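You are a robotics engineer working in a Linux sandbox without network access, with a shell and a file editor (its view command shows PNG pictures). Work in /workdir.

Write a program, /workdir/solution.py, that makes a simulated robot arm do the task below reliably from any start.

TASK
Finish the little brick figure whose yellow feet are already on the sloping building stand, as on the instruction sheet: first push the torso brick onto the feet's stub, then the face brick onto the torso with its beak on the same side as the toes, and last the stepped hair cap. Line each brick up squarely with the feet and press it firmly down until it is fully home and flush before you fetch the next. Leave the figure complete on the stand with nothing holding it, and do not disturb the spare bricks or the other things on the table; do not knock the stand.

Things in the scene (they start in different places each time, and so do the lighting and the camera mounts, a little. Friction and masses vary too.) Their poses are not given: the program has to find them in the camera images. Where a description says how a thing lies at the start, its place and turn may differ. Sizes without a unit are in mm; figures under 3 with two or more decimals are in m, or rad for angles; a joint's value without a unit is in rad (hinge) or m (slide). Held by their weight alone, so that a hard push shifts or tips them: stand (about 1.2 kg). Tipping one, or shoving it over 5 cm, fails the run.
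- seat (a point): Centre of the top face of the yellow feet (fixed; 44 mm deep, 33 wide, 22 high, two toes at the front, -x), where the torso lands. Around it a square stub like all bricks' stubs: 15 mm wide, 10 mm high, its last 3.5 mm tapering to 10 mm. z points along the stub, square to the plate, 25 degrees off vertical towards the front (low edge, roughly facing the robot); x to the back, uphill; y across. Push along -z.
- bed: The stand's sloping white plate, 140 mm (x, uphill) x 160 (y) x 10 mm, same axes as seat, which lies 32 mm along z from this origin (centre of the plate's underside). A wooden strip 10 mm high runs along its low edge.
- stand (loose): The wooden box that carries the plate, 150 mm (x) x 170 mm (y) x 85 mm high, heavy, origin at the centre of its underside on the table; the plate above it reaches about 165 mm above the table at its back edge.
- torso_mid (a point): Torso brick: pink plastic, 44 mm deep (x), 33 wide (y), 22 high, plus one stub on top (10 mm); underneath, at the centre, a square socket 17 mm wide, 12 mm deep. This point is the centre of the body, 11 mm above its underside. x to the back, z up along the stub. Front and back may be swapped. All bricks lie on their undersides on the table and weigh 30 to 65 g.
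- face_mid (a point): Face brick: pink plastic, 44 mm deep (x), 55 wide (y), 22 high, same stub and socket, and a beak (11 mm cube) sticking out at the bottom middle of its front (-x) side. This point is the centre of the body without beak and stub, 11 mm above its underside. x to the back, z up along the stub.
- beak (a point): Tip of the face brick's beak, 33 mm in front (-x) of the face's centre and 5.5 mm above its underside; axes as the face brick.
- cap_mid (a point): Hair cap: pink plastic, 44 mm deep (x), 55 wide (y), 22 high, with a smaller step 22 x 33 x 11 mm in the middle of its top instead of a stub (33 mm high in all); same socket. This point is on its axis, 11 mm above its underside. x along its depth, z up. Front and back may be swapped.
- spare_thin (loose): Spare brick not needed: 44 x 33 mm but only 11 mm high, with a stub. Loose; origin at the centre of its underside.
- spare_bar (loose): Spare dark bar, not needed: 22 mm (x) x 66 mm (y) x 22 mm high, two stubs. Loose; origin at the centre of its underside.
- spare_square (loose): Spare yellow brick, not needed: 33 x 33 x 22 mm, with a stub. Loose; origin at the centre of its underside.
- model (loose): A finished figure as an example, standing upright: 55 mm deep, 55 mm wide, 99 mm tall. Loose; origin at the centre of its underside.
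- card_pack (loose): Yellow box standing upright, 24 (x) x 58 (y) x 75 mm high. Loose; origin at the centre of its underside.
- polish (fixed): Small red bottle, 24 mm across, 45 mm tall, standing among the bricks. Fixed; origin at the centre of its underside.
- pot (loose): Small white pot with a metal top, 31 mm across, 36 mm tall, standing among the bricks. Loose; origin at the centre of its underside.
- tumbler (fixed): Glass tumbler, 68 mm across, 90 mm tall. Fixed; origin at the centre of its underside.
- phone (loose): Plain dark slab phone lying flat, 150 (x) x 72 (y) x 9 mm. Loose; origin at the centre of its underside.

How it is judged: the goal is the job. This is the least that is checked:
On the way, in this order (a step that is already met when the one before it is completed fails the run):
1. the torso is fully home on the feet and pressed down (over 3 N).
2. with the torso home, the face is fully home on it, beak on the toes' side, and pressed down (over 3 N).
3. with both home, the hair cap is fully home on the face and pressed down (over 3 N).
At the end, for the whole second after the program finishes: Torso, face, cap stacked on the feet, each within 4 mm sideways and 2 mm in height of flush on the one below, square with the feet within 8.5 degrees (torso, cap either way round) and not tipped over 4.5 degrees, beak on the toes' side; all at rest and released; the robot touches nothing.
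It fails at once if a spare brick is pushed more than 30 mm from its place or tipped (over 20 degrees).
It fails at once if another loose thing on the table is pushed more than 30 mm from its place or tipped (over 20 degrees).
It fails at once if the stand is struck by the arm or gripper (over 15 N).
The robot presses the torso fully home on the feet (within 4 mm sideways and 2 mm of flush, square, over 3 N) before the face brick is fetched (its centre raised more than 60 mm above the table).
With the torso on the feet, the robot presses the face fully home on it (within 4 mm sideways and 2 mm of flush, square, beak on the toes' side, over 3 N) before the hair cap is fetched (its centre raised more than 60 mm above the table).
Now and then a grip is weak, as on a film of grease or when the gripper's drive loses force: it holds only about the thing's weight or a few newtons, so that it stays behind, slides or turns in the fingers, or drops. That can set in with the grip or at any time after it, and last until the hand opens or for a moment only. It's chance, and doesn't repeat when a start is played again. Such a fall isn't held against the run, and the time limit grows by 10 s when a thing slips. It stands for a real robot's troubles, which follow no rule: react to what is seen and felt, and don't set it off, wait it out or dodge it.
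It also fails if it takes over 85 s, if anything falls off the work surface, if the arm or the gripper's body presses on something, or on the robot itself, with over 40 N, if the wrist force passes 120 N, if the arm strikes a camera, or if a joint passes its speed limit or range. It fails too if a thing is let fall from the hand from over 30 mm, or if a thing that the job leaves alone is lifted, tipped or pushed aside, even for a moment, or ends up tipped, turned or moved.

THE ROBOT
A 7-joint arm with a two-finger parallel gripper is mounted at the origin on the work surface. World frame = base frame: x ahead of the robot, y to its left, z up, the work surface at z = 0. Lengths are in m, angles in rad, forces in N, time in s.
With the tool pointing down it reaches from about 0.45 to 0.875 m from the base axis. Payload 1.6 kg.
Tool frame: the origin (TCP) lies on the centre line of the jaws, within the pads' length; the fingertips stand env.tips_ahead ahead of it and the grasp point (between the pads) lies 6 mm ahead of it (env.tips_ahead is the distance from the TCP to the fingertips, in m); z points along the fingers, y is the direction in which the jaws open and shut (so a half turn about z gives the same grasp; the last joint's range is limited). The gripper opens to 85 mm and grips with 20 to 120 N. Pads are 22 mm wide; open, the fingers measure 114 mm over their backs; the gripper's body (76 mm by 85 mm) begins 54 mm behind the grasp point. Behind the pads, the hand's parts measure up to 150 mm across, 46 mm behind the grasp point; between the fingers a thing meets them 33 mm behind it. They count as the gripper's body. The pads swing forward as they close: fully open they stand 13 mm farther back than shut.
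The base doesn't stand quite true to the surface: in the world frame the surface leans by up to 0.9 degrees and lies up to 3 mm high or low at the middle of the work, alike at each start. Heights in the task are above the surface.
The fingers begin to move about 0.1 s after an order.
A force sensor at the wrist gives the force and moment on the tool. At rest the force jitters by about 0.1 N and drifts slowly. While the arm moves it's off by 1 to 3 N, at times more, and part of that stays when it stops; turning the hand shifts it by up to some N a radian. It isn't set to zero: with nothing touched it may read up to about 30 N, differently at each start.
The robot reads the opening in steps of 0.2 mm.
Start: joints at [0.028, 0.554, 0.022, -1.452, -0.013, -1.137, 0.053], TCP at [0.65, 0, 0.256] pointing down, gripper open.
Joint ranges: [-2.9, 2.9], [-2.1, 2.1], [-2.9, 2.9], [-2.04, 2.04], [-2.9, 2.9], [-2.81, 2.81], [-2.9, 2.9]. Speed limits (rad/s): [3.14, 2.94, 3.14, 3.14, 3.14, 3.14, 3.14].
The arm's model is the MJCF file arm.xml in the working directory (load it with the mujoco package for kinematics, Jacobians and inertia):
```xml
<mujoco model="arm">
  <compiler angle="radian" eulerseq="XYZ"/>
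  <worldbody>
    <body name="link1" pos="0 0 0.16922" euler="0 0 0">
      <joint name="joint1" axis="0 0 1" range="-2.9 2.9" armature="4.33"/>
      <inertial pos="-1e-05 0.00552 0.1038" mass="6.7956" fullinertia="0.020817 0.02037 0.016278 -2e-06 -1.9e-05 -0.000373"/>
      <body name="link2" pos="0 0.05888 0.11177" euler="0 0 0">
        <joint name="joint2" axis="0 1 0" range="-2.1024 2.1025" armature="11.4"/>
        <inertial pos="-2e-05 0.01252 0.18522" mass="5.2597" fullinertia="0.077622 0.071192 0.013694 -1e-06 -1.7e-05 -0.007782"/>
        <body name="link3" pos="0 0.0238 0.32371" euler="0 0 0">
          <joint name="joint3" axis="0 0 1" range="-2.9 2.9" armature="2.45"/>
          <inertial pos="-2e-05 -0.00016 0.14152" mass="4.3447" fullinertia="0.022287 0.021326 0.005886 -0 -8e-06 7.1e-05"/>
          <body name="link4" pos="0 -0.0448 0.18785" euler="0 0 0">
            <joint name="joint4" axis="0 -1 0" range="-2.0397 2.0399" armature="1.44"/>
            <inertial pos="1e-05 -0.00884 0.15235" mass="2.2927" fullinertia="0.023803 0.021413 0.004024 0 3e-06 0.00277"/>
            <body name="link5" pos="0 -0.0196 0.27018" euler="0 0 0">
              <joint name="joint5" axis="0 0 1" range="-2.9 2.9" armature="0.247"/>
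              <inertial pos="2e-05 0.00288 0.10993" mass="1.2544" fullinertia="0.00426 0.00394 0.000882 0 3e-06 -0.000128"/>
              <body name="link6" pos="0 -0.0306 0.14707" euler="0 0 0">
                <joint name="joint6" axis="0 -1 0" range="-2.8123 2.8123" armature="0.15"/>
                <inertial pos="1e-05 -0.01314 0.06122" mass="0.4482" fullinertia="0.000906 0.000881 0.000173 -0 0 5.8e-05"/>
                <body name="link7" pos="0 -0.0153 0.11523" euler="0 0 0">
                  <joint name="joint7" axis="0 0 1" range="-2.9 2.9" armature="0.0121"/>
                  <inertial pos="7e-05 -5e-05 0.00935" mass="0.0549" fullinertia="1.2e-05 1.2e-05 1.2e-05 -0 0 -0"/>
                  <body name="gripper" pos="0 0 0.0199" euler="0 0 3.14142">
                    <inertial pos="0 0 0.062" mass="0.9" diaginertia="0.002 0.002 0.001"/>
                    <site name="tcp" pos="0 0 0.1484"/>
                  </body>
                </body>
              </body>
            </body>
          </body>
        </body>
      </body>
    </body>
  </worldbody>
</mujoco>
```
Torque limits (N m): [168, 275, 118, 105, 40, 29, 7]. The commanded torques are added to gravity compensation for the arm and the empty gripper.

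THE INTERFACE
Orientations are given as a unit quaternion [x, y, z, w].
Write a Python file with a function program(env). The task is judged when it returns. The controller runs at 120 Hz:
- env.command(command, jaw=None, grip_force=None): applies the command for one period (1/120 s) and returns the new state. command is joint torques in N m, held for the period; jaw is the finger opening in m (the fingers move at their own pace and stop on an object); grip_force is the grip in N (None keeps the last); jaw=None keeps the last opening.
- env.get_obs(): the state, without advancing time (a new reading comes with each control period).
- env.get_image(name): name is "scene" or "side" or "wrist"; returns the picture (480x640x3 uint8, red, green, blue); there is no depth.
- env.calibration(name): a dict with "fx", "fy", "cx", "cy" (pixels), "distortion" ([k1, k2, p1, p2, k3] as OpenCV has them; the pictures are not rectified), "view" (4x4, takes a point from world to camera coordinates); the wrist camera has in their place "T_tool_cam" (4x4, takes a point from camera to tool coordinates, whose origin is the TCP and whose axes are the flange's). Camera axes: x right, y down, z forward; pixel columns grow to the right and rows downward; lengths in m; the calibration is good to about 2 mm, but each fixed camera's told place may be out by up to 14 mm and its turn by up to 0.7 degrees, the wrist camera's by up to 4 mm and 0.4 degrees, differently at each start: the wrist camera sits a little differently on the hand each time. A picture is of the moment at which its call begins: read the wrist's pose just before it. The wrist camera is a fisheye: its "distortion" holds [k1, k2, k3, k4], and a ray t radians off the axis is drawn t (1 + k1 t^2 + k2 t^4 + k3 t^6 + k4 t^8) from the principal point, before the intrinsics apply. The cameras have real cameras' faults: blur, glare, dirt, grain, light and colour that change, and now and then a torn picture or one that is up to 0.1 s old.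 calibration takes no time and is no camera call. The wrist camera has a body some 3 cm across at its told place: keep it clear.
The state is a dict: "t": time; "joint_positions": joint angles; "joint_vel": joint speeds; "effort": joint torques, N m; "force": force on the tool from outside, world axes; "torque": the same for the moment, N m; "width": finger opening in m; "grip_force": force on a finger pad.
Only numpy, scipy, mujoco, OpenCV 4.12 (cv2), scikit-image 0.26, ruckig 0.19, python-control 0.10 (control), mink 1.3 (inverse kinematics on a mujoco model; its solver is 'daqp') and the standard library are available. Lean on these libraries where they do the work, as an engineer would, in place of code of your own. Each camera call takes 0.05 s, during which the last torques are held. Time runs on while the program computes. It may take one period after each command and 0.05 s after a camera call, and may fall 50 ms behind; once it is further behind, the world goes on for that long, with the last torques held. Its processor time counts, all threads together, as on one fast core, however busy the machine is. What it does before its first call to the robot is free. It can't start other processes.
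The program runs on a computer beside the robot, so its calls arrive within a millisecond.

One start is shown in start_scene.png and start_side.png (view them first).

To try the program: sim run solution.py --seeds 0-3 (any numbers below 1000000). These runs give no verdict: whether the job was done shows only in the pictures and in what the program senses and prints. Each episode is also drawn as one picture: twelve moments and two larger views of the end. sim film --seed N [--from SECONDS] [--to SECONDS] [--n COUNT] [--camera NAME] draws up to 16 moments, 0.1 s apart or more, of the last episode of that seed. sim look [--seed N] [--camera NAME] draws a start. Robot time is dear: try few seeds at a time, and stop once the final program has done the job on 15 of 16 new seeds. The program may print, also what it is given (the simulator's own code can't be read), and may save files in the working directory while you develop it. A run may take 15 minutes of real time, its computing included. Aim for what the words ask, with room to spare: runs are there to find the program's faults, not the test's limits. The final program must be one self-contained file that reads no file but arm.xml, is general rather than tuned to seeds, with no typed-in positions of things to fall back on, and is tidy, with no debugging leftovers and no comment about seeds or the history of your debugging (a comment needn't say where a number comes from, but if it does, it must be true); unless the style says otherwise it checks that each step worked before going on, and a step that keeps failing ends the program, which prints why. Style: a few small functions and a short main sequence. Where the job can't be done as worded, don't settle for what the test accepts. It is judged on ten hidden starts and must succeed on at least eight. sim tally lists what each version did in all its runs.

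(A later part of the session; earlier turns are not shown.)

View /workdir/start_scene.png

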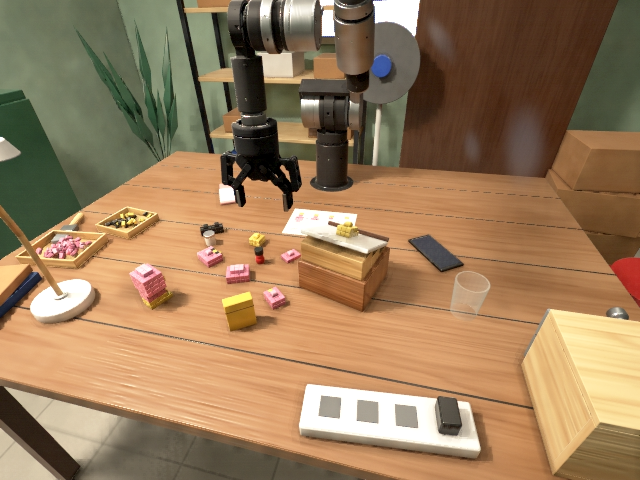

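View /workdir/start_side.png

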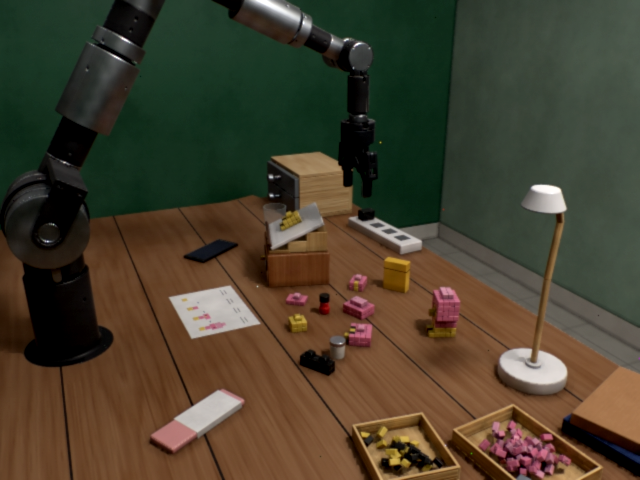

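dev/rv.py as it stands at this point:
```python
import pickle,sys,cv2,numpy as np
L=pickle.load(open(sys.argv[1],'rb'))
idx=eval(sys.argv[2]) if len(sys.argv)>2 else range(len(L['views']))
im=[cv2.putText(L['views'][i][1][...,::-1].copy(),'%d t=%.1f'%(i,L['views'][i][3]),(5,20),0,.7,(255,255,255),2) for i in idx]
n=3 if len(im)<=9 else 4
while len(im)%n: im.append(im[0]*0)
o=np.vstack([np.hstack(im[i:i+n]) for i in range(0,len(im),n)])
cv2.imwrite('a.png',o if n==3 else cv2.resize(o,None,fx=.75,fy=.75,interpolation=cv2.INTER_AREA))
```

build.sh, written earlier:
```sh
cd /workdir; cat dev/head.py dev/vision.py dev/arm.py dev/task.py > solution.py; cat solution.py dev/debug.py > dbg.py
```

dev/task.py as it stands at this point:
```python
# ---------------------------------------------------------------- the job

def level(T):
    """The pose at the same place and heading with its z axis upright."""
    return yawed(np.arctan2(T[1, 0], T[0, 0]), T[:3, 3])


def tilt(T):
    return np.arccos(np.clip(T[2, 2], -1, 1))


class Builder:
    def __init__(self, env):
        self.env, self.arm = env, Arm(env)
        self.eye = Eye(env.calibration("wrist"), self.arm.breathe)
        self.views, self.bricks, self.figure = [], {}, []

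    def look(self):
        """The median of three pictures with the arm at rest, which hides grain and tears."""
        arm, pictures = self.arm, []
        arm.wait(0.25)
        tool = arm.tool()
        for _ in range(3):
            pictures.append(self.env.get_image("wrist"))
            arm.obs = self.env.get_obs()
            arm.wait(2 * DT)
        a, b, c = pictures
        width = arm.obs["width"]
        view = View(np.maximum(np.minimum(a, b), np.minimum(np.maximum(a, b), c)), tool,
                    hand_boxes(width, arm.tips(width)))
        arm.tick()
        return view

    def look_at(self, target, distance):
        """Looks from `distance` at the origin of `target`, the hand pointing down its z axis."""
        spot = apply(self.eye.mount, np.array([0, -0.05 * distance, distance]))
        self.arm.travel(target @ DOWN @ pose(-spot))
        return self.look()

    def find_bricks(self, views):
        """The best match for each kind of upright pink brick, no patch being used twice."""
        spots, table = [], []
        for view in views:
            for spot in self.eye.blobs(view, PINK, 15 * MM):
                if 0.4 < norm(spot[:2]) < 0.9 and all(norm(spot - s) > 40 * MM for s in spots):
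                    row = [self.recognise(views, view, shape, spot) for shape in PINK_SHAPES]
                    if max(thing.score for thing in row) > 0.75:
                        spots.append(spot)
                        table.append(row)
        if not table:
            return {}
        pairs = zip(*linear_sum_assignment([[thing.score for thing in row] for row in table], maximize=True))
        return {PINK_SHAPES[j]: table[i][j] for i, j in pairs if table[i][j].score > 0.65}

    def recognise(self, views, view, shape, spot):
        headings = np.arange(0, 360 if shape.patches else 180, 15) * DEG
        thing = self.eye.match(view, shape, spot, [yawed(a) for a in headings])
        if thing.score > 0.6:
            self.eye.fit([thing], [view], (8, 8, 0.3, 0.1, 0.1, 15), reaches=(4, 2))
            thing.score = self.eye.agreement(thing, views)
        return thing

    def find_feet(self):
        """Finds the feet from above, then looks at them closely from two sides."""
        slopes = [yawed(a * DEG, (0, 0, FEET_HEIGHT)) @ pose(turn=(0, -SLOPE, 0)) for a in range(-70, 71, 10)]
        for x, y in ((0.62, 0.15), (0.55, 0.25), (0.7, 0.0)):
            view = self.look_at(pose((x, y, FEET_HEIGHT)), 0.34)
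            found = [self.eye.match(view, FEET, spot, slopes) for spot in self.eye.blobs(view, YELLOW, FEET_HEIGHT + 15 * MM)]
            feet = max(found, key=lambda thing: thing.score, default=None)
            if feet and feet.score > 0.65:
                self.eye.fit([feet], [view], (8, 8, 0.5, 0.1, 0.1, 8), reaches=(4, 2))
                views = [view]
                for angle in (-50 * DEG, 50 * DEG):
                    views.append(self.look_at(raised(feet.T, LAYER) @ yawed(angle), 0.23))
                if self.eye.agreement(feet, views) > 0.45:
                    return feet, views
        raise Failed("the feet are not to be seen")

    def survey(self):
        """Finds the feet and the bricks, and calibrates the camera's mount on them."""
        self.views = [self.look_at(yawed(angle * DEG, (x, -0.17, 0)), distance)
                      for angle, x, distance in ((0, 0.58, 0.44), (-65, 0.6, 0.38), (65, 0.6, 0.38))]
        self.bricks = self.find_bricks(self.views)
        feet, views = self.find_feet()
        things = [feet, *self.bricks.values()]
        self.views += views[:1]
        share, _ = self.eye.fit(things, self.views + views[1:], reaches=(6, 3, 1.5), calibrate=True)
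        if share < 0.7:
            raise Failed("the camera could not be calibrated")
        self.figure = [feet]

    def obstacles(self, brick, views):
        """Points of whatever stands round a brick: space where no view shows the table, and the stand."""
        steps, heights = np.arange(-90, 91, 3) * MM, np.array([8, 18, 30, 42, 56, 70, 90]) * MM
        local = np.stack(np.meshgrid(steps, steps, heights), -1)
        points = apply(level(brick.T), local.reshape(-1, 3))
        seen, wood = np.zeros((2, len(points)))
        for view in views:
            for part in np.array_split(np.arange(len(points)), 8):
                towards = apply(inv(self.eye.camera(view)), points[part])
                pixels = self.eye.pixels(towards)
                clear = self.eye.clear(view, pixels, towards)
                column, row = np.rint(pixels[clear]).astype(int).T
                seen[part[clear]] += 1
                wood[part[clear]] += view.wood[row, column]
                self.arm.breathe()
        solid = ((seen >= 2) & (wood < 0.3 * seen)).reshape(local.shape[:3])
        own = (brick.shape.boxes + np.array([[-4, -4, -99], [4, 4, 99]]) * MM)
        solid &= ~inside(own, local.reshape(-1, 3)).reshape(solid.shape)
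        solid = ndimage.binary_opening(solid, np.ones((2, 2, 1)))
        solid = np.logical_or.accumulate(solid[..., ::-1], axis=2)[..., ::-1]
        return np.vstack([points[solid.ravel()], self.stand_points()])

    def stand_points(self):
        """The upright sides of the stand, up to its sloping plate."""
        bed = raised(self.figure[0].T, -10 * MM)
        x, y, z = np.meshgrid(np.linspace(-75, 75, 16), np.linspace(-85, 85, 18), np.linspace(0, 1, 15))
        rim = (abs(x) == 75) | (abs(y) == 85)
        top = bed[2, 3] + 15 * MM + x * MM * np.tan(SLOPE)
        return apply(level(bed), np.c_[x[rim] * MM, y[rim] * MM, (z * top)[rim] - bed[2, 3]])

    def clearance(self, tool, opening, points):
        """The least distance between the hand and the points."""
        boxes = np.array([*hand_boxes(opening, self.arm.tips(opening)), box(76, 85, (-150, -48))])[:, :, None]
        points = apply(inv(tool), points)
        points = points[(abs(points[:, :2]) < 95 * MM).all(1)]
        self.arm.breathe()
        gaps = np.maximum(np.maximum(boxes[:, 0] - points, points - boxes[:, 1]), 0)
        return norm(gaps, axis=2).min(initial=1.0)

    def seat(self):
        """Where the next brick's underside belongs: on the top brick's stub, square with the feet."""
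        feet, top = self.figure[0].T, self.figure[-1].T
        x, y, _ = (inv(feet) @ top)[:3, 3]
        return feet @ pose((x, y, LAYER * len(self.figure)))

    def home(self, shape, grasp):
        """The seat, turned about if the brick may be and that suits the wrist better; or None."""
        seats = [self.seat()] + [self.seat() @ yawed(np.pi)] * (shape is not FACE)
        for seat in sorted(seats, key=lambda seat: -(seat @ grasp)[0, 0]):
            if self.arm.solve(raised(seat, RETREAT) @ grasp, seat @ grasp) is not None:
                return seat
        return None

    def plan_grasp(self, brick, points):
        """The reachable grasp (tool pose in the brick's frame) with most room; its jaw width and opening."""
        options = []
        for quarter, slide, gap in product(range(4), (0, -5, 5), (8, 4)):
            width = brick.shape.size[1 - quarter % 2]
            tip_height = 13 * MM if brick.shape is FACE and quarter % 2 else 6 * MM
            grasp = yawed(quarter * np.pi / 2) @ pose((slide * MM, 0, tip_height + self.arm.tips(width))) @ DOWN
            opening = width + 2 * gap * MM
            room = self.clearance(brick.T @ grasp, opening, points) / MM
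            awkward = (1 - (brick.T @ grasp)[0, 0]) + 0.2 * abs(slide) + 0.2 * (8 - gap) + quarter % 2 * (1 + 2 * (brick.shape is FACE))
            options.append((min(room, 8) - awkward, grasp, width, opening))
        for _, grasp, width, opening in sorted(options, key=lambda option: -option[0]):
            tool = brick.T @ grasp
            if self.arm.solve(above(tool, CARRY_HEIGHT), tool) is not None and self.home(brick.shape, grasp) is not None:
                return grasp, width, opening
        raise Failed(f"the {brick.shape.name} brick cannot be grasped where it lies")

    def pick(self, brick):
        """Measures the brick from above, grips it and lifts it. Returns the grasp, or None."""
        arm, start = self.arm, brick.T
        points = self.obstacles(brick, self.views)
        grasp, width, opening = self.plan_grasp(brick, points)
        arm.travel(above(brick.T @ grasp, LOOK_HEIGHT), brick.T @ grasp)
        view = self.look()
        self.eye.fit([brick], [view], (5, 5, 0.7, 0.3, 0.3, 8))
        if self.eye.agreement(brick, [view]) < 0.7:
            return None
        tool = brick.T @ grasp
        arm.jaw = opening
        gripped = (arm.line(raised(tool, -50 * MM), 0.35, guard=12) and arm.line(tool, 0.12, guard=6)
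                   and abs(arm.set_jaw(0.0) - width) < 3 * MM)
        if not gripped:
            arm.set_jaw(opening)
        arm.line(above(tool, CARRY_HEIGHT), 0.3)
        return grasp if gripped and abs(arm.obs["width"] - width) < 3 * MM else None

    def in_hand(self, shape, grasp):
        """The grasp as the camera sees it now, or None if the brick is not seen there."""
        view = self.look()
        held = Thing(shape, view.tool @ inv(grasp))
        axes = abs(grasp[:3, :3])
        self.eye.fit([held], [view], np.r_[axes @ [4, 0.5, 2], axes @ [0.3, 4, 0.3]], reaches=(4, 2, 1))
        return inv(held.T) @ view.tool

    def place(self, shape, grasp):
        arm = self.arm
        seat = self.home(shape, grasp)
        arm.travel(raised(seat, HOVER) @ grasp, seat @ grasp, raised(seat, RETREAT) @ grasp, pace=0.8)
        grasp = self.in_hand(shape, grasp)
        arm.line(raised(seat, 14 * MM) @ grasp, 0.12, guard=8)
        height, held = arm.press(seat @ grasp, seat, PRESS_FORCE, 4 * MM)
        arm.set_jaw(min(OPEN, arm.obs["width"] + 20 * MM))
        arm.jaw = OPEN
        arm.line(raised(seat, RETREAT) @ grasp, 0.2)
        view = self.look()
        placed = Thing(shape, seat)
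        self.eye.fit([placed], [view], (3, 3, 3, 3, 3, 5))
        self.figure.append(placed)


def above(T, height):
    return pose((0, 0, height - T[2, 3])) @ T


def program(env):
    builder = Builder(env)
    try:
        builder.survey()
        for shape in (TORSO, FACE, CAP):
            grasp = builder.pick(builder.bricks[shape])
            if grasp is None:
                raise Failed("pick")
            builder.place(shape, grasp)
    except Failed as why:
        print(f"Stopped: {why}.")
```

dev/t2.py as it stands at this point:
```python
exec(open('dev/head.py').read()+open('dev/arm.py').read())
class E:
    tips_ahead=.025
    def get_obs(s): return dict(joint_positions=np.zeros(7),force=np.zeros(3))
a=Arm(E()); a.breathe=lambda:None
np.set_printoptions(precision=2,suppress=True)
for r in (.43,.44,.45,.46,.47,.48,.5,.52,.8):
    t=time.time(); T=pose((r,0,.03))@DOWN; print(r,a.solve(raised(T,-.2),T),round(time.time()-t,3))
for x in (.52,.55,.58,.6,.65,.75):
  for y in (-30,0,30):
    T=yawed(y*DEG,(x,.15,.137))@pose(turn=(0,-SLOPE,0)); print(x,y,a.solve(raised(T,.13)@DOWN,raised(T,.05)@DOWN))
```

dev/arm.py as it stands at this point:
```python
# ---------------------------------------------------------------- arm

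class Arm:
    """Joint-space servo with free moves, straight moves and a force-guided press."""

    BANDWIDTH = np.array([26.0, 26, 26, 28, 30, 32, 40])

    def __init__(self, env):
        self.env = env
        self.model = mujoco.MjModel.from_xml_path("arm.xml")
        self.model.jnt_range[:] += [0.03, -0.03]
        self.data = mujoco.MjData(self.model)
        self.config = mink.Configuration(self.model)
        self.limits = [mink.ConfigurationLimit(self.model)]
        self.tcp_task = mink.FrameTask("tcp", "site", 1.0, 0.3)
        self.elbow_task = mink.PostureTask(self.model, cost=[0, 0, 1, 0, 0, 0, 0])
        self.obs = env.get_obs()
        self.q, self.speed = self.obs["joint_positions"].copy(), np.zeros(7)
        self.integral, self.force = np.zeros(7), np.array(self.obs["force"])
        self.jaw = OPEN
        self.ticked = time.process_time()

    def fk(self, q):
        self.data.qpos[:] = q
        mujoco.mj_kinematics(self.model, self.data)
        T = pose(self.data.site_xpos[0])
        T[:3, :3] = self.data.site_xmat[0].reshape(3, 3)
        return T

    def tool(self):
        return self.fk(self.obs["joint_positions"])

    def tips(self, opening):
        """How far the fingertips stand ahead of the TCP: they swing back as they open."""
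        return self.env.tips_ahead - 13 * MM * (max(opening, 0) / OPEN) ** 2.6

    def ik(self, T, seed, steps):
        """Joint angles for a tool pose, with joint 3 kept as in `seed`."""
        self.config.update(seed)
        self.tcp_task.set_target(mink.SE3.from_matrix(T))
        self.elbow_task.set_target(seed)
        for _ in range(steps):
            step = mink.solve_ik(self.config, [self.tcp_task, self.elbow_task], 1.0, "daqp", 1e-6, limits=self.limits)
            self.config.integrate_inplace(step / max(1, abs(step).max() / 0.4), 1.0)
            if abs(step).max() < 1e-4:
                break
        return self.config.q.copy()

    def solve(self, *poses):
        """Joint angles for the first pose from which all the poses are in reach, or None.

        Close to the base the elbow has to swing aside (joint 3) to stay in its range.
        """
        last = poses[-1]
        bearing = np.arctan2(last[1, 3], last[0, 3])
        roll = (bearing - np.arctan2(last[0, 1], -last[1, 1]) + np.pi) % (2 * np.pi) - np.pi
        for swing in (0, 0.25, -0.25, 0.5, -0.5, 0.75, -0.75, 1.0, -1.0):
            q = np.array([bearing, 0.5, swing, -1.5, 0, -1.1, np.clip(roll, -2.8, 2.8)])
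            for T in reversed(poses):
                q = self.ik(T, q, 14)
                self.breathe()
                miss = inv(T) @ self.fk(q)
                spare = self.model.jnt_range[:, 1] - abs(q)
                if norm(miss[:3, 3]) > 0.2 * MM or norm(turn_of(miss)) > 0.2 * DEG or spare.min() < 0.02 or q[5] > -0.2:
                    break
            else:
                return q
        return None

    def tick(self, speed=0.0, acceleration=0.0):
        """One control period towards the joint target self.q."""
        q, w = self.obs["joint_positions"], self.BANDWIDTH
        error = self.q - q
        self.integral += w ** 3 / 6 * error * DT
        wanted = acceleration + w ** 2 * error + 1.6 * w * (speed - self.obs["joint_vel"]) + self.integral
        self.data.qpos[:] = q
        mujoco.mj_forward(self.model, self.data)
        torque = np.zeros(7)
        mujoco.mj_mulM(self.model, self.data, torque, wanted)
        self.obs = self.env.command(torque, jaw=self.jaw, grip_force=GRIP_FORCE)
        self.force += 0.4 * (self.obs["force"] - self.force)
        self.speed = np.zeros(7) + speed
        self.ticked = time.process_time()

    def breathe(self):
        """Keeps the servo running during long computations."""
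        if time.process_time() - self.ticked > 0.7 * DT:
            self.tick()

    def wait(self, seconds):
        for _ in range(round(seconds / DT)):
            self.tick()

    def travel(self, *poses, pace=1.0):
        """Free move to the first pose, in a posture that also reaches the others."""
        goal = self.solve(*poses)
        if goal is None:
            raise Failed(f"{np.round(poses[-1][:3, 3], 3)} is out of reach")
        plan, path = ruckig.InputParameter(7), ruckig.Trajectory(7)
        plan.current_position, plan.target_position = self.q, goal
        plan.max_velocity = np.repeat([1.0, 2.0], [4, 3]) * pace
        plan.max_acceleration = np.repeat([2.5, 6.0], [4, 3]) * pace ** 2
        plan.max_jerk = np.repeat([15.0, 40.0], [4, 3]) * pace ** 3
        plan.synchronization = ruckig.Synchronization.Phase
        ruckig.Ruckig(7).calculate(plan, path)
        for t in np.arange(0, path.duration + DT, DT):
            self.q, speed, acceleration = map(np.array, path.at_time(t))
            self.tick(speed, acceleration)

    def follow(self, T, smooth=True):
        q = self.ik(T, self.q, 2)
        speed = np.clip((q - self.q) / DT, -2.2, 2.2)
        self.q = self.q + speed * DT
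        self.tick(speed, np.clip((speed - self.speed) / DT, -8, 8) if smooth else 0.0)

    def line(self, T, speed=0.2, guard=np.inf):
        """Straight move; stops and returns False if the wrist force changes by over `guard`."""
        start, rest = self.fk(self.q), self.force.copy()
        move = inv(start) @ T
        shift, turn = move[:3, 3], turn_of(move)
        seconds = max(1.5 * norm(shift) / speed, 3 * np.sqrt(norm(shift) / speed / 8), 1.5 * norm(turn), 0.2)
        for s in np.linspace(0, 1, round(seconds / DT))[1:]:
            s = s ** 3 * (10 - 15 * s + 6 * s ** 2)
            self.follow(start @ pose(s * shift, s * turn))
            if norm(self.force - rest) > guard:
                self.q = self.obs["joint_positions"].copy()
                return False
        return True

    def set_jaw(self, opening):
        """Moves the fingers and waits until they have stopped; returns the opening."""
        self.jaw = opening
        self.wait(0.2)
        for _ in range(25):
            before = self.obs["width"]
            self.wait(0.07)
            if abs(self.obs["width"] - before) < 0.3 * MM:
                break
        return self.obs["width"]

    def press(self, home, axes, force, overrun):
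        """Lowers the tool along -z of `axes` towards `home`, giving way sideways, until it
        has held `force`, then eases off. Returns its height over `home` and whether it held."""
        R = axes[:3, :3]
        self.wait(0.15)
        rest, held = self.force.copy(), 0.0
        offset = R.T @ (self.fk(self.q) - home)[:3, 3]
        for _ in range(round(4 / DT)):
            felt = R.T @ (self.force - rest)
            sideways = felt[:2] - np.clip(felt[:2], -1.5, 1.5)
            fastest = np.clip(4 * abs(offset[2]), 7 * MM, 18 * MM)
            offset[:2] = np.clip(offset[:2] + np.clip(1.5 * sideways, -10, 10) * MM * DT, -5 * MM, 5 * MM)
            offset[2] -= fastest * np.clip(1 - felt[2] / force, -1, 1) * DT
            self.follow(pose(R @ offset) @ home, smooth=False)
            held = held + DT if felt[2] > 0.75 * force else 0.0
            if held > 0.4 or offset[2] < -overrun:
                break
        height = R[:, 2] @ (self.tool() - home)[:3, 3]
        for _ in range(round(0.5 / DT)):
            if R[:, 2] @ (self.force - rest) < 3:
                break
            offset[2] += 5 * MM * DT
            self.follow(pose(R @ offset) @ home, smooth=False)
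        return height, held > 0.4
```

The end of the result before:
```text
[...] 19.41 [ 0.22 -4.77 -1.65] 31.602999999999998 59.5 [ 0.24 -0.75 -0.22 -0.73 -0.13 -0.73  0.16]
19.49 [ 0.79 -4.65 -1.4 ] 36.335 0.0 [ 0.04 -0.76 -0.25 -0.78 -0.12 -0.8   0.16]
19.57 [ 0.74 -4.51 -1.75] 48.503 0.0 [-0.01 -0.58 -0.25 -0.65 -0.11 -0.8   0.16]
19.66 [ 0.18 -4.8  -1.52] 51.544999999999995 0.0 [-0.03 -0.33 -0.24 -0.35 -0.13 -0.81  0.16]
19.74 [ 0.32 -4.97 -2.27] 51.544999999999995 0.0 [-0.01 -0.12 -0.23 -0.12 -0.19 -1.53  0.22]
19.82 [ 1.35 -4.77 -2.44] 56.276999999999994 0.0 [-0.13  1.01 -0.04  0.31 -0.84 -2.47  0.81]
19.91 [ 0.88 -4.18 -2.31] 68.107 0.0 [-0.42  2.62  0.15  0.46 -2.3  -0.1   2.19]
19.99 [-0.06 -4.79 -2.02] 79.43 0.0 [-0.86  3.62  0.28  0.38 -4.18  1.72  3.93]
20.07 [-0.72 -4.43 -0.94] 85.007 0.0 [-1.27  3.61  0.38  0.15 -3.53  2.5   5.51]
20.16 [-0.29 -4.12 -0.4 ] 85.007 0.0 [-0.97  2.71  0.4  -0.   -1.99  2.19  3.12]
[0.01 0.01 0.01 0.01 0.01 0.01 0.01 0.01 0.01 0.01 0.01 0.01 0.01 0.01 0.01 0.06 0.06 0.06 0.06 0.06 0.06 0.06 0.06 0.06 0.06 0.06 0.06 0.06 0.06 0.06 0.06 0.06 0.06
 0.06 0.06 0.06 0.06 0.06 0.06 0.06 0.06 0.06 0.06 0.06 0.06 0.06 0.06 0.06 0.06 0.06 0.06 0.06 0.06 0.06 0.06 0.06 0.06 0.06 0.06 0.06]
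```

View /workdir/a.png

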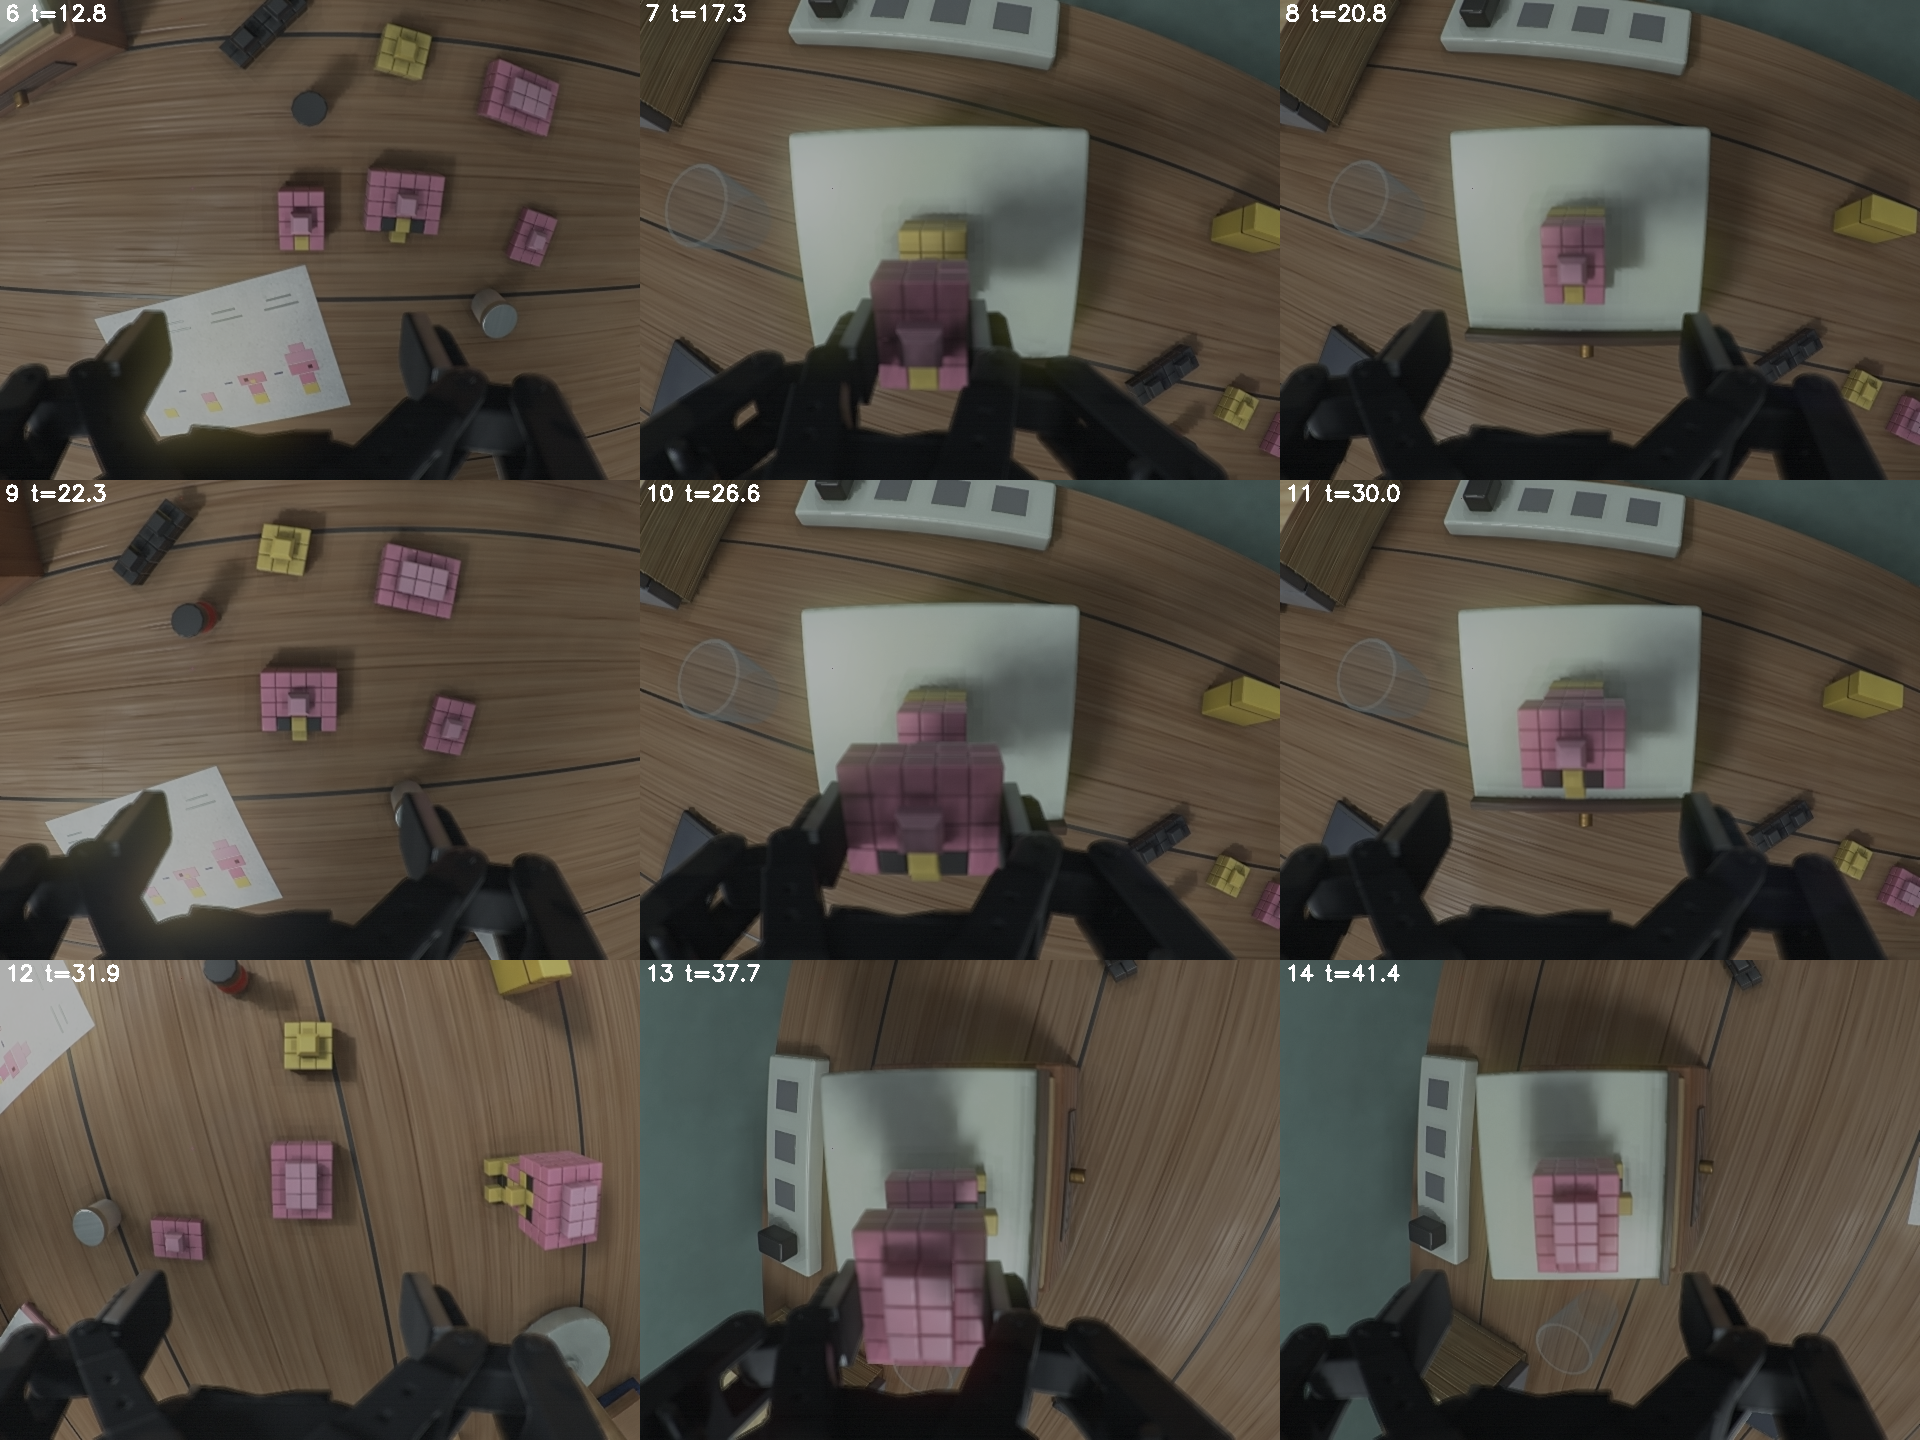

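```bash
cd /workdir; cat > dev/ob.py <<'E'
import pickle,sys,numpy as np,matplotlib; matplotlib.use('Agg'); import matplotlib.pyplot as P
E=[e for f in sys.argv[1:] for e in pickle.load(open(f,'rb'))['ev'] if e[0]=='obst']
n=(len(E)+5)//6
fig,ax=P.subplots(n,6,figsize=(19,3.3*n),squeeze=False)
for a,(_,T,p,r) in zip(ax.ravel(),E):
    q=(p-T[:3,3])*1e3; q=q[np.argsort(q[:,2])]; a.scatter(-q[:,1],q[:,0],c=q[:,2],s=14,vmin=0,vmax=90,cmap='jet',marker='s'); a.axis([-95,95,-95,95])
    G=T@r[0]
    for s in(-1,1):
        c=np.array([[x,s*(r[2]/2+y),0,1] for x,y in((-.011,0),(.011,0),(.011,.0145),(-.011,.0145),(-.011,0))])@G.T; c=(c[:,:3]-T[:3,3])*1e3; a.plot(-c[:,1],c[:,0],'k')
P.tight_layout();P.savefig('b.png',dpi=100)
E
python dev/ob.py data/r29137.pkl; python dev/rv.py data/r29137.pkl 'range(6)'
```

View /workdir/b.png

View /workdir/a.png

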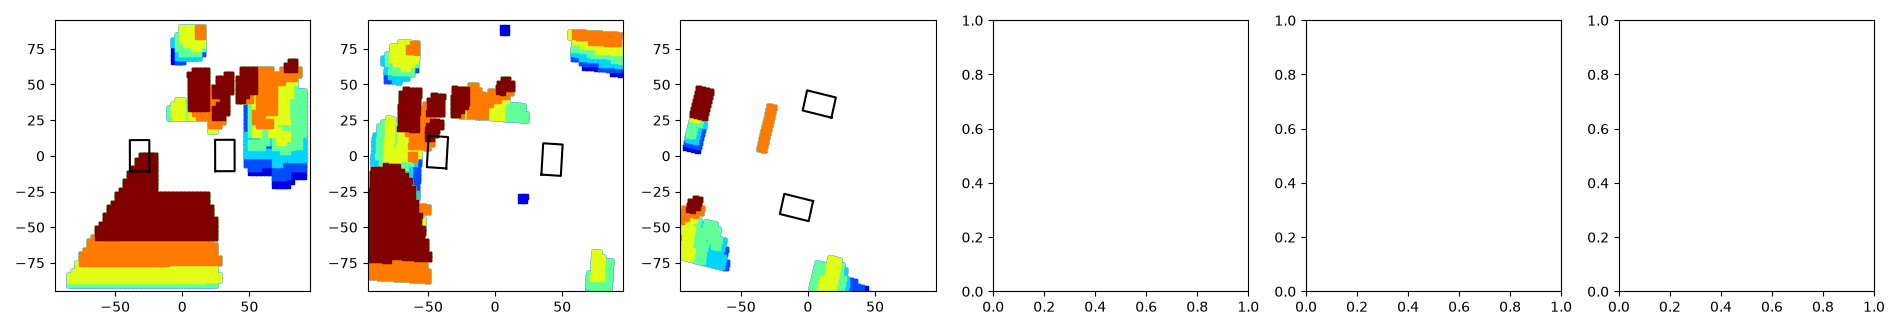

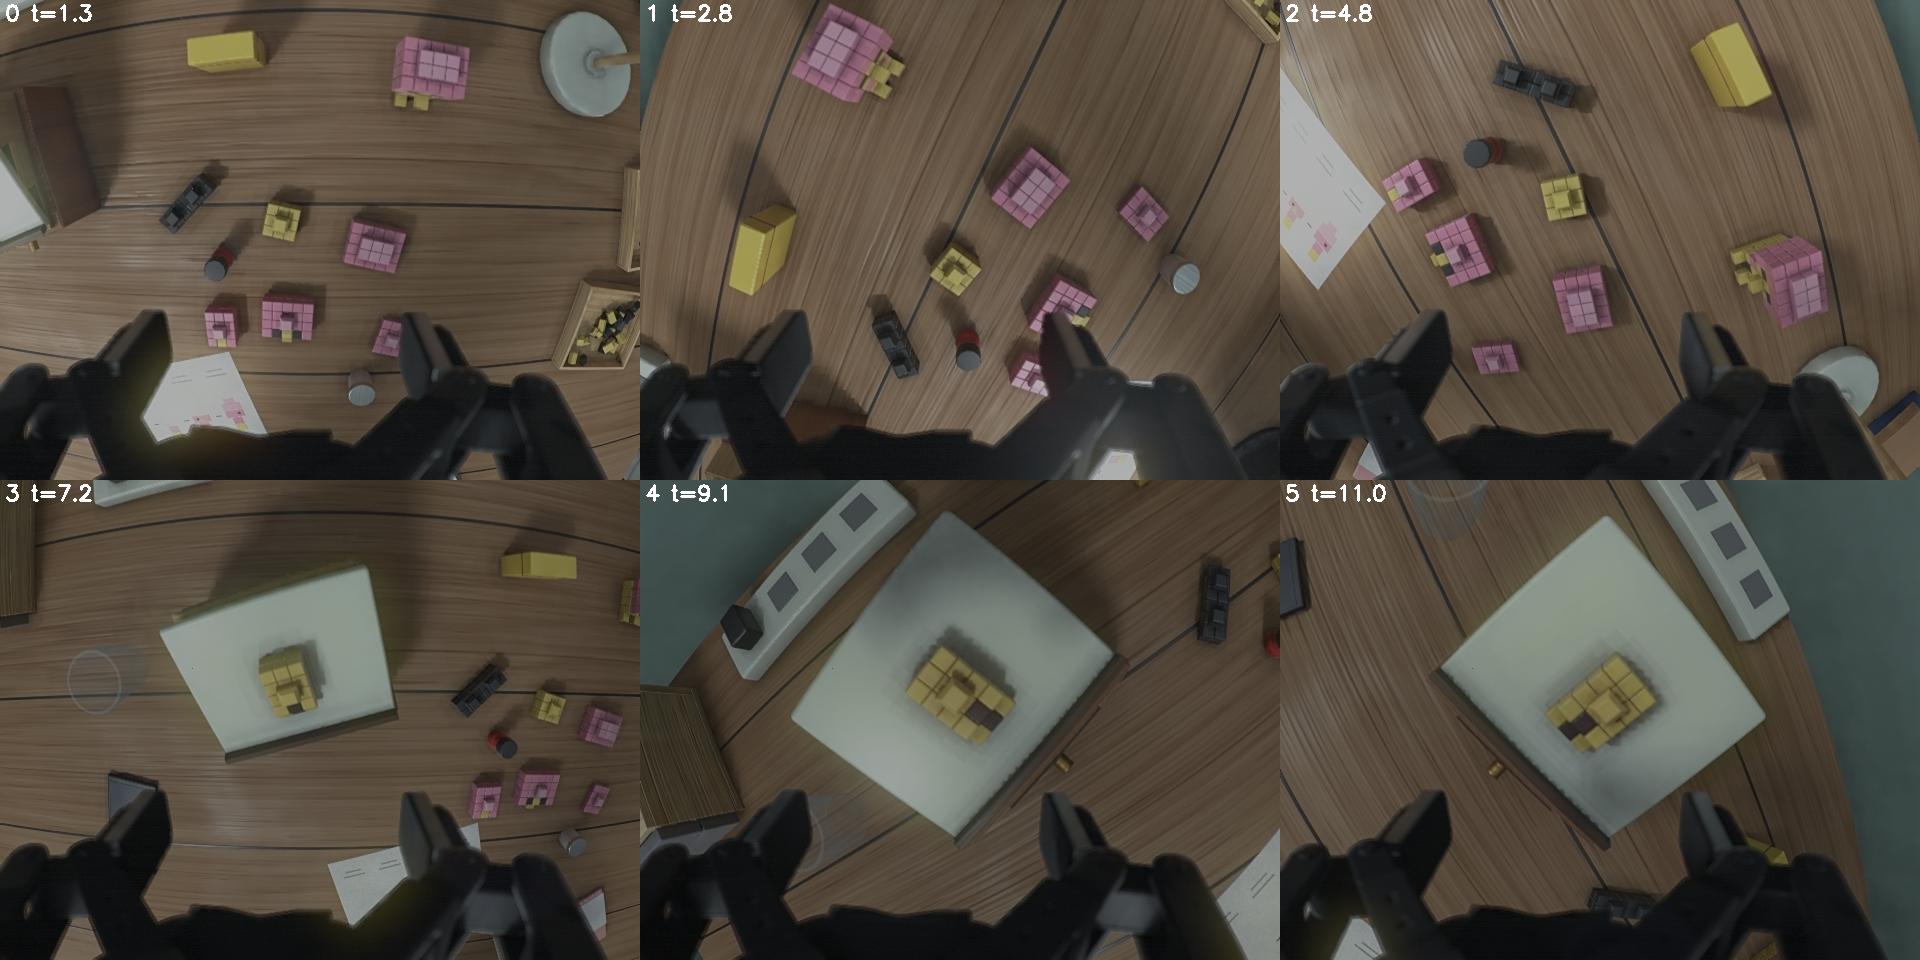

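```bash
cd /workdir; python - <<'E'
import re
def sub(f,a,b):
    s=open(f).read(); assert a in s,a; open(f,'w').write(s.replace(a,b))
def method(f,name,new):
    s=open(f).read(); m=re.search(r'    def %s\(.*?(?=\n    def |\n\n\n)'%name,s,re.S); open(f,'w').write(s[:m.start()]+new+s[m.end():])
T='dev/task.py'
method(T,'survey','''    def survey(self):
        """Finds the feet and the bricks, and from them the camera's mount and the table's plane."""
        self.views = self.overview()
        self.bricks = self.find_bricks(self.views)
        feet, views = self.find_feet()
        things = [feet, *self.bricks.values()]
        self.views += views[:1]
        self.eye.fit(things, self.views + views[1:], UPRIGHT, reaches=(6, 3), calibrate=True)
        spots = np.array([thing.T[:3, 3] for thing in things]) - ([[0, 0, FEET_HEIGHT]] + [[0, 0, 0]] * len(self.bricks))
        middle = spots.mean(0)
        gradient = np.linalg.lstsq(np.r_[(spots - middle)[:, :2], 0.05 * np.eye(2)], np.r_[(spots - middle)[:, 2], 0, 0])[0]
        self.table = pose(middle, (gradient[1], -gradient[0], 0))
        for thing in things:
            attitude = level(thing.T) @ pose(turn=(0, -SLOPE * (thing is feet), 0))
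            thing.T[:3, :3] = self.table[:3, :3] @ attitude[:3, :3]
        if self.eye.fit(things, self.views + views[1:], UPRIGHT, reaches=(2, 1.5), calibrate=True)[0] < 0.7:
            raise Failed("the camera could not be calibrated")
        self.figure = [feet]

    def overview(self):
        """Three views of the table in front of the robot's right side."""
        return [self.look_at(yawed(heading * DEG, (0.57, -0.17, 0)) @ pose(turn=(0, lean * DEG, 0)), distance)
                for heading, lean, distance in ((0, -10, 0.46), (-60, 10, 0.42), (60, 10, 0.42))]
''')
sub(T,'''        solid = ((seen >= 2) & (wood < 0.3 * seen)).reshape(local.shape[:3])''','''        solid = ((seen >= 2) & (wood < 0.3 * seen) & (wood == before)).reshape(local.shape[:3])''')
sub(T,'''        for view in views:
            for part''','''        for view in views:
            before = wood.copy()
            for part''')
sub(T,'''        solid = np.logical_or''','''        solid[..., 3:] = np.logical_and.accumulate(solid[..., 3:], axis=2)
        solid = np.logical_or''')
sub(T,"[8, 18, 30, 42, 56, 70, 90]","[10, 21, 34, 44, 58, 73, 95]")
sub(T,"(8, 8, 0.3, 0.1, 0.1, 15)","(8, 8, 0.3, 0.03, 0.03, 15)")
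sub(T,"(8, 8, 0.5, 0.1, 0.1, 8)","(8, 8, 0.5, 0.03, 0.03, 8)")
method(T,'pick','''    def pick(self, brick):
        """Measures the brick from above, grips it and lifts it. Returns the grasp, or None."""
        arm = self.arm
        overhead = level(brick.T) @ yawed(np.pi * (brick.T[0, 0] < 0)) @ DOWN
        arm.travel(above(overhead, LOOK_HEIGHT), above(overhead, 25 * MM))
        view = self.look()
        self.eye.fit([brick], [view], (5, 5, 0.5, 0.05, 0.05, 8))
        if self.eye.agreement(brick, [view]) < 0.7:
            return None
        grasp, width, opening = self.plan_grasp(brick, self.obstacles(brick, self.views + [view]))
        tool = brick.T @ grasp
        arm.jaw = opening
        arm.travel(above(tool, LOOK_HEIGHT), tool)
        gripped = (arm.line(raised(tool, -50 * MM), 0.35, guard=12) and arm.line(tool, 0.12, guard=6)
                   and abs(arm.grip() - width) < 3 * MM)
        if not gripped:
            arm.set_jaw(opening)
        arm.line(above(tool, CARRY_HEIGHT), 0.3)
        return grasp if gripped and abs(arm.obs["width"] - width) < 3 * MM else None
''')
sub(T,"arm.travel(raised(seat, HOVER) @ grasp,","arm.travel(raised(seat, HOVER) @ grasp @ pose((28 * MM, 0, 0)),")
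sub(T,'''        return inv(held.T) @ view.tool''','''        self.eye.agreement(held, [view])
        return inv(held.T) @ view.tool''')
sub(T,'''        arm.line(raised(seat, 14 * MM) @ grasp, 0.12, guard=8)''','''        arm.line(raised(seat, 16 * MM) @ grasp, 0.12, guard=8)''')
sub(T,'''        self.figure.append(placed)''','''        self.eye.agreement(placed, [view])
        self.figure.append(placed)''')
sub(T,'''                raise Failed("pick")
            builder.place(shape, grasp)''','''                builder.overview()
                raise Failed("pick")
            builder.place(shape, grasp)
            if builder.eye.agreement(builder.figure[-1],[builder.look()])<.6:
                builder.overview()
                raise Failed("place")''')
sub('dev/arm.py','''    def press(''','''    def grip(self):
        """Shuts the jaws, backing off as the pads swing forward; returns the opening."""
        start, rest, back = self.fk(self.q), self.force.copy(), 0.0
        self.jaw = 0.0
        for _ in range(round(0.55 / DT)):
            push = -start[:3, 2] @ (self.force - rest)
            back += np.clip(1.5 * (push - 2), 0, 20) * MM * DT
            self.follow(raised(start, -back), smooth=False)
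        return self.obs["width"]

    def press(''')
sub('dev/head.py','DOWN = np','UPRIGHT = (8, 8, 3, 0.05, 0.05, 15)\nDOWN = np')
sub('dev/debug.py',"'z',np","'table',_p(s.table),'z',np")
E
sh dev/build.sh; sim run dbg.py --seeds 4-11
```

```text
seed 4: ran (12.52 s, 0.05 s of it while the program computed)
  peaks (forces smoothed over 0.04 s; joint_speed as a share of its limit): {'wrist_N': 1.8, 'joint_speed': 0.61}
  printed:
      5.5 bricks ['cap 0.92 [617.8  19.9  -0.1] 156', 'thin spare 0.88 [ 598.  -180.3    0. ] 13', 'face 0.86 [ 464.8 -178.1    0. ] -2']
     11.0 calib fit 0.87/1029
     11.2 calib fit 0.91/990
     11.2 mount [-0.1 -0.8 -2.8] feet [679.2 210.5 136.4] r[ -3.3 -25.4 -14.5] table [590.4 -31.4   2.6] r[-0.2 -0.5  0. ] z [3.5 2.9 1.5]
    Traceback (most recent call last):
      File "/workdir/dbg.py", line 797, in program
        try: _program(env)
             ~~~~~~~~^^^^^
      File "/workdir/dbg.py", line 755, in program
        grasp = builder.pick(builder.bricks[shape])
                             ~~~~~~~~~~~~~~^^^^^^^
    KeyError: <program.Shape object at 0x7fc1d7dc6e90>
    data/r78437.pkl
seed 5: ran (45.83 s, 0.05 s of it while the program computed)
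  peaks (forces smoothed over 0.04 s; joint_speed as a share of its limit): {'wrist_N': 12.34, 'joint_speed': 0.61}
  printed:
      5.5 bricks ['face 0.81 [672.8 -45.2   0. ] -24', 'thin spare 0.85 [ 588.5 -312.1   -0. ] 133', 'torso 0.85 [550.5 -86.2  -0. ] -33', 'cap 0.92 [444.7  86.1  -0. ] 39']
     10.9 calib fit 0.91/1176
     11.2 calib fit 0.93/1146
     11.2 mount [-2.1 -1.9 -1.3] feet [696.9 142.9 136.9] r[ -1.7 -25.4  -7.3] table [588.8 -41.6   2.6] r[-0.1 -0.4  0. ] z [3.8 2.8 2.5 1.5]
     12.9 plan torso [ 0.   0.  29.9] k0 open 41 room 7.8
     16.0 picked [548.4 -84.6   2.4] r[  0.   -0.4 -33.2] w 32.6 fit 0.95/38 ag 0.94
     17.7 in hand [ 0.1  0.4 -0.9] r[0.  0.6 0. ] w 32.6 fit 0.82/17 ag 0.96
     20.2 press h -4.1 False side [0.  0.1]
     21.6 placed None [-2.1  0.1 19.9] r[0.4 1.2 0.1] fit 0.96/46 ag 0.92
     23.7 plan face [ 0.   0.  26.8] k0 open 71 room 37.5
     26.8 picked [670.2 -43.6   3.7] r[  0.   -0.4 -24.3] w 53.6 fit 0.97/59 ag 0.86
     28.4 in hand [-0.4  0.4 -0.6] r[-0.   1.2  0.2] w 53.6 fit 0.95/42 ag 0.94
     31.0 press h 0.1 True side [ 0.5 -0.1]
     32.5 placed None [-2.  -0.  43.3] r[0.1 0.  0.1] fit 1.00/60 ag 0.79
     34.8 plan cap [ 5.   0.  26.8] k0 open 71 room 1.4
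     38.0 picked [442.3  87.    1.2] r[-0.2 -0.4 39.2] w 53.7 fit 0.91/70 ag 0.89
     40.1 in hand [-0.6  0.5 -0.2] r[ 0.1  0.7 -0.1] w 53.7 fit 0.82/34 ag 0.95
     42.6 press h 0.1 True side [ 0.4 -0. ]
     44.1 placed None [-3.  0. 65.] r[ 0.2  0.7 -0.2] fit 1.00/62 ag 0.83
    data/r64762.pkl
seed 6: ran (48.6 s, 0.05 s of it while the program computed)
  peaks (forces smoothed over 0.04 s; joint_speed as a share of its limit): {'wrist_N': 12.25, 'joint_speed': 0.61}
  printed:
      5.5 bricks ['thin spare 0.77 [634.2 -21.2   0. ] 8', 'torso 0.80 [558.6  16.4  -0. ] -16', 'cap 0.80 [413.6 -94.2   0. ] 44', 'face 0.80 [ 447.8 -339.3    0. ] 29']
     11.0 calib fit 0.86/1009
     11.2 calib fit 0.90/959
     11.2 mount [ 0.3 -2.1  3.1] feet [660.5 264.9 136.6] r[ -1.  -25.5  -4.3] table [545.7 -34.7   2.4] r[-0.1 -0.6  0. ] z [3.5 2.9 1.3 1.5]
     12.9 plan torso [ 0.   0.  29.9] k0 open 49 room 31.1
     16.0 picked [561.8  15.1   2.8] r[ -0.   -0.6 -15.5] w 31.6 fit 1.00/39 ag 0.91
     17.8 in hand [ 0.2 -0.1 -1.4] r[-0.1  0.7  0. ] w 31.6 fit 0.89/28 ag 0.92
     20.4 press h -0.6 True side [ 0.3 -0. ]
     21.9 placed None [-2.1 -0.  20.4] r[0.2 0.9 0.3] fit 0.98/44 ag 0.92
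     24.7 plan face [ 0.   0.  26.8] k0 open 71 room 0.0
     27.8 picked [ 452.3 -338.8    1.7] r[-0.2 -0.5 28.7] w 53.6 fit 1.00/56 ag 0.87
     30.4 in hand [ 0.3 -0.1 -1.3] r[-0.1  0.3  0.1] w 53.6 fit 0.88/58 ag 0.92
     33.0 press h -0.2 True side [0.2 0. ]
     34.4 placed None [-2.6  0.  43.5] r[ 0.5  0.8 -0.1] fit 0.97/60 ag 0.84
     37.2 plan cap [ 0.   0.  26.8] k0 open 71 room 0.0
     40.4 picked [418.5 -92.9   1.3] r[-0.3 -0.5 43.9] w 53.6 fit 1.00/61 ag 0.84
     43.0 in hand [-0.1 -0.1 -0.6] r[-0.   0.8  0. ] w 53.6 fit 0.88/58 ag 0.96
     45.4 press h 0.5 True side [ 0.2 -0. ]
     46.8 placed None [-3.4 -0.1 66.1] r[-0.   0.4  0.1] fit 1.00/64 ag 0.88
    data/r54906.pkl
seed 7: ran (11.6 s, 0.15 s of it while the program computed)
  peaks (forces smoothed over 0.04 s; joint_speed as a share of its limit): {'wrist_N': 1.8, 'joint_speed': 0.61}
  printed:
      6.5 bricks []
    Stopped: [0.5 0.2 0.2] is out of reach.
    data/r73858.pkl
seed 8: ran (10.81 s)
  peaks (forces smoothed over 0.04 s; joint_speed as a share of its limit): {'wrist_N': 1.8, 'joint_speed': 0.61}
  printed:
      5.7 bricks ['thin spare 0.79 [ 600.7 -142.4    0. ] 22', 'face 0.83 [580.2  35.1   0. ] -23', 'cap 0.79 [ 400.4 -221.2    0. ] 13']
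    Stopped: [0.4 0.2 0.2] is out of reach.
    data/r75045.pkl
seed 9: ran (12.45 s)
  peaks (forces smoothed over 0.04 s; joint_speed as a share of its limit): {'wrist_N': 1.83, 'joint_speed': 0.61}
  printed:
      5.6 bricks ['cap 0.84 [ 537.9 -113.5   -0. ] 26', 'thin spare 0.80 [470.6  -4.9   0. ] 31', 'face 0.83 [ 447.3 -260.5   -0. ] -36']
     11.0 calib fit 0.88/881
     11.2 calib fit 0.92/850
     11.2 mount [ 1.1 -2.1  1.6] feet [644.  256.7 136.4] r[  2.1 -25.3   9.6] table [525.3 -28.1   1.7] r[-0.  -0.4  0. ] z [2.3 1.1 1. ]
    Traceback (most recent call last):
      File "/workdir/dbg.py", line 797, in program
        try: _program(env)
             ~~~~~~~~^^^^^
      File "/workdir/dbg.py", line 755, in program
        grasp = builder.pick(builder.bricks[shape])
                             ~~~~~~~~~~~~~~^^^^^^^
    KeyError: <program.Shape object at 0x7f69d7c6ee90>
    data/r12875.pkl
seed 10: ran (12.98 s)
  peaks (forces smoothed over 0.04 s; joint_speed as a share of its limit): {'wrist_N': 1.78, 'joint_speed': 0.61}
  printed:
      5.8 bricks ['cap 0.81 [ 616.5 -187.4    0. ] 25', 'face 0.76 [ 589.4 -325.2   -0. ] -29']
     11.5 calib fit 0.90/633
     11.7 calib fit 0.96/616
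     11.7 mount [ 3.   1.4 -1.9] feet [583.5 217.  135.7] r[ -3.1 -25.  -12.1] table [598.5 -99.8   2.2] r[-0.3 -0.   0. ] z [3.1 3.2]
    Traceback (most recent call last):
      File "/workdir/dbg.py", line 797, in program
        try: _program(env)
             ~~~~~~~~^^^^^
      File "/workdir/dbg.py", line 755, in program
        grasp = builder.pick(builder.bricks[shape])
                             ~~~~~~~~~~~~~~^^^^^^^
    KeyError: <program.Shape object at 0x7f893f272e90>
    data/r62318.pkl
seed 11: ran (12.9 s)
  peaks (forces smoothed over 0.04 s; joint_speed as a share of its limit): {'wrist_N': 1.81, 'joint_speed': 0.61}
  printed:
      5.8 bricks ['cap 0.81 [ 552.9 -230.1   -0. ] 16']
     11.5 calib fit 0.83/464
     11.6 calib fit 0.92/446
     11.6 mount [ 3.3 -1.2 -1. ] feet [532.4 257.8 135. ] r[ -3.8 -24.8 -16.4] table [545.   15.5   1.4] r[-0.1 -0.   0. ] z [2.]
    Traceback (most recent call last):
      File "/workdir/dbg.py", line 797, in program
        try: _program(env)
             ~~~~~~~~^^^^^
      File "/workdir/dbg.py", line 755, in program
        grasp = builder.pick(builder.bricks[shape])
                             ~~~~~~~~~~~~~~^^^^^^^
    KeyError: <program.Shape object at 0x7f0d64a7ae90>
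    data/r95874.pkl
seed 4 drawn, picture: /workdir/pics/film_12_4.png
seed 5 drawn, picture: /workdir/pics/film_12_5.png
seed 6 drawn, picture: /workdir/pics/film_12_6.png
seed 7 drawn, picture: /workdir/pics/film_12_7.png
seed 8 drawn, picture: /workdir/pics/film_12_8.png
seed 9 drawn, picture: /workdir/pics/film_12_9.png
seed 10 drawn, picture: /workdir/pics/film_12_10.png
seed 11 drawn, picture: /workdir/pics/film_12_11.png
8 run
```

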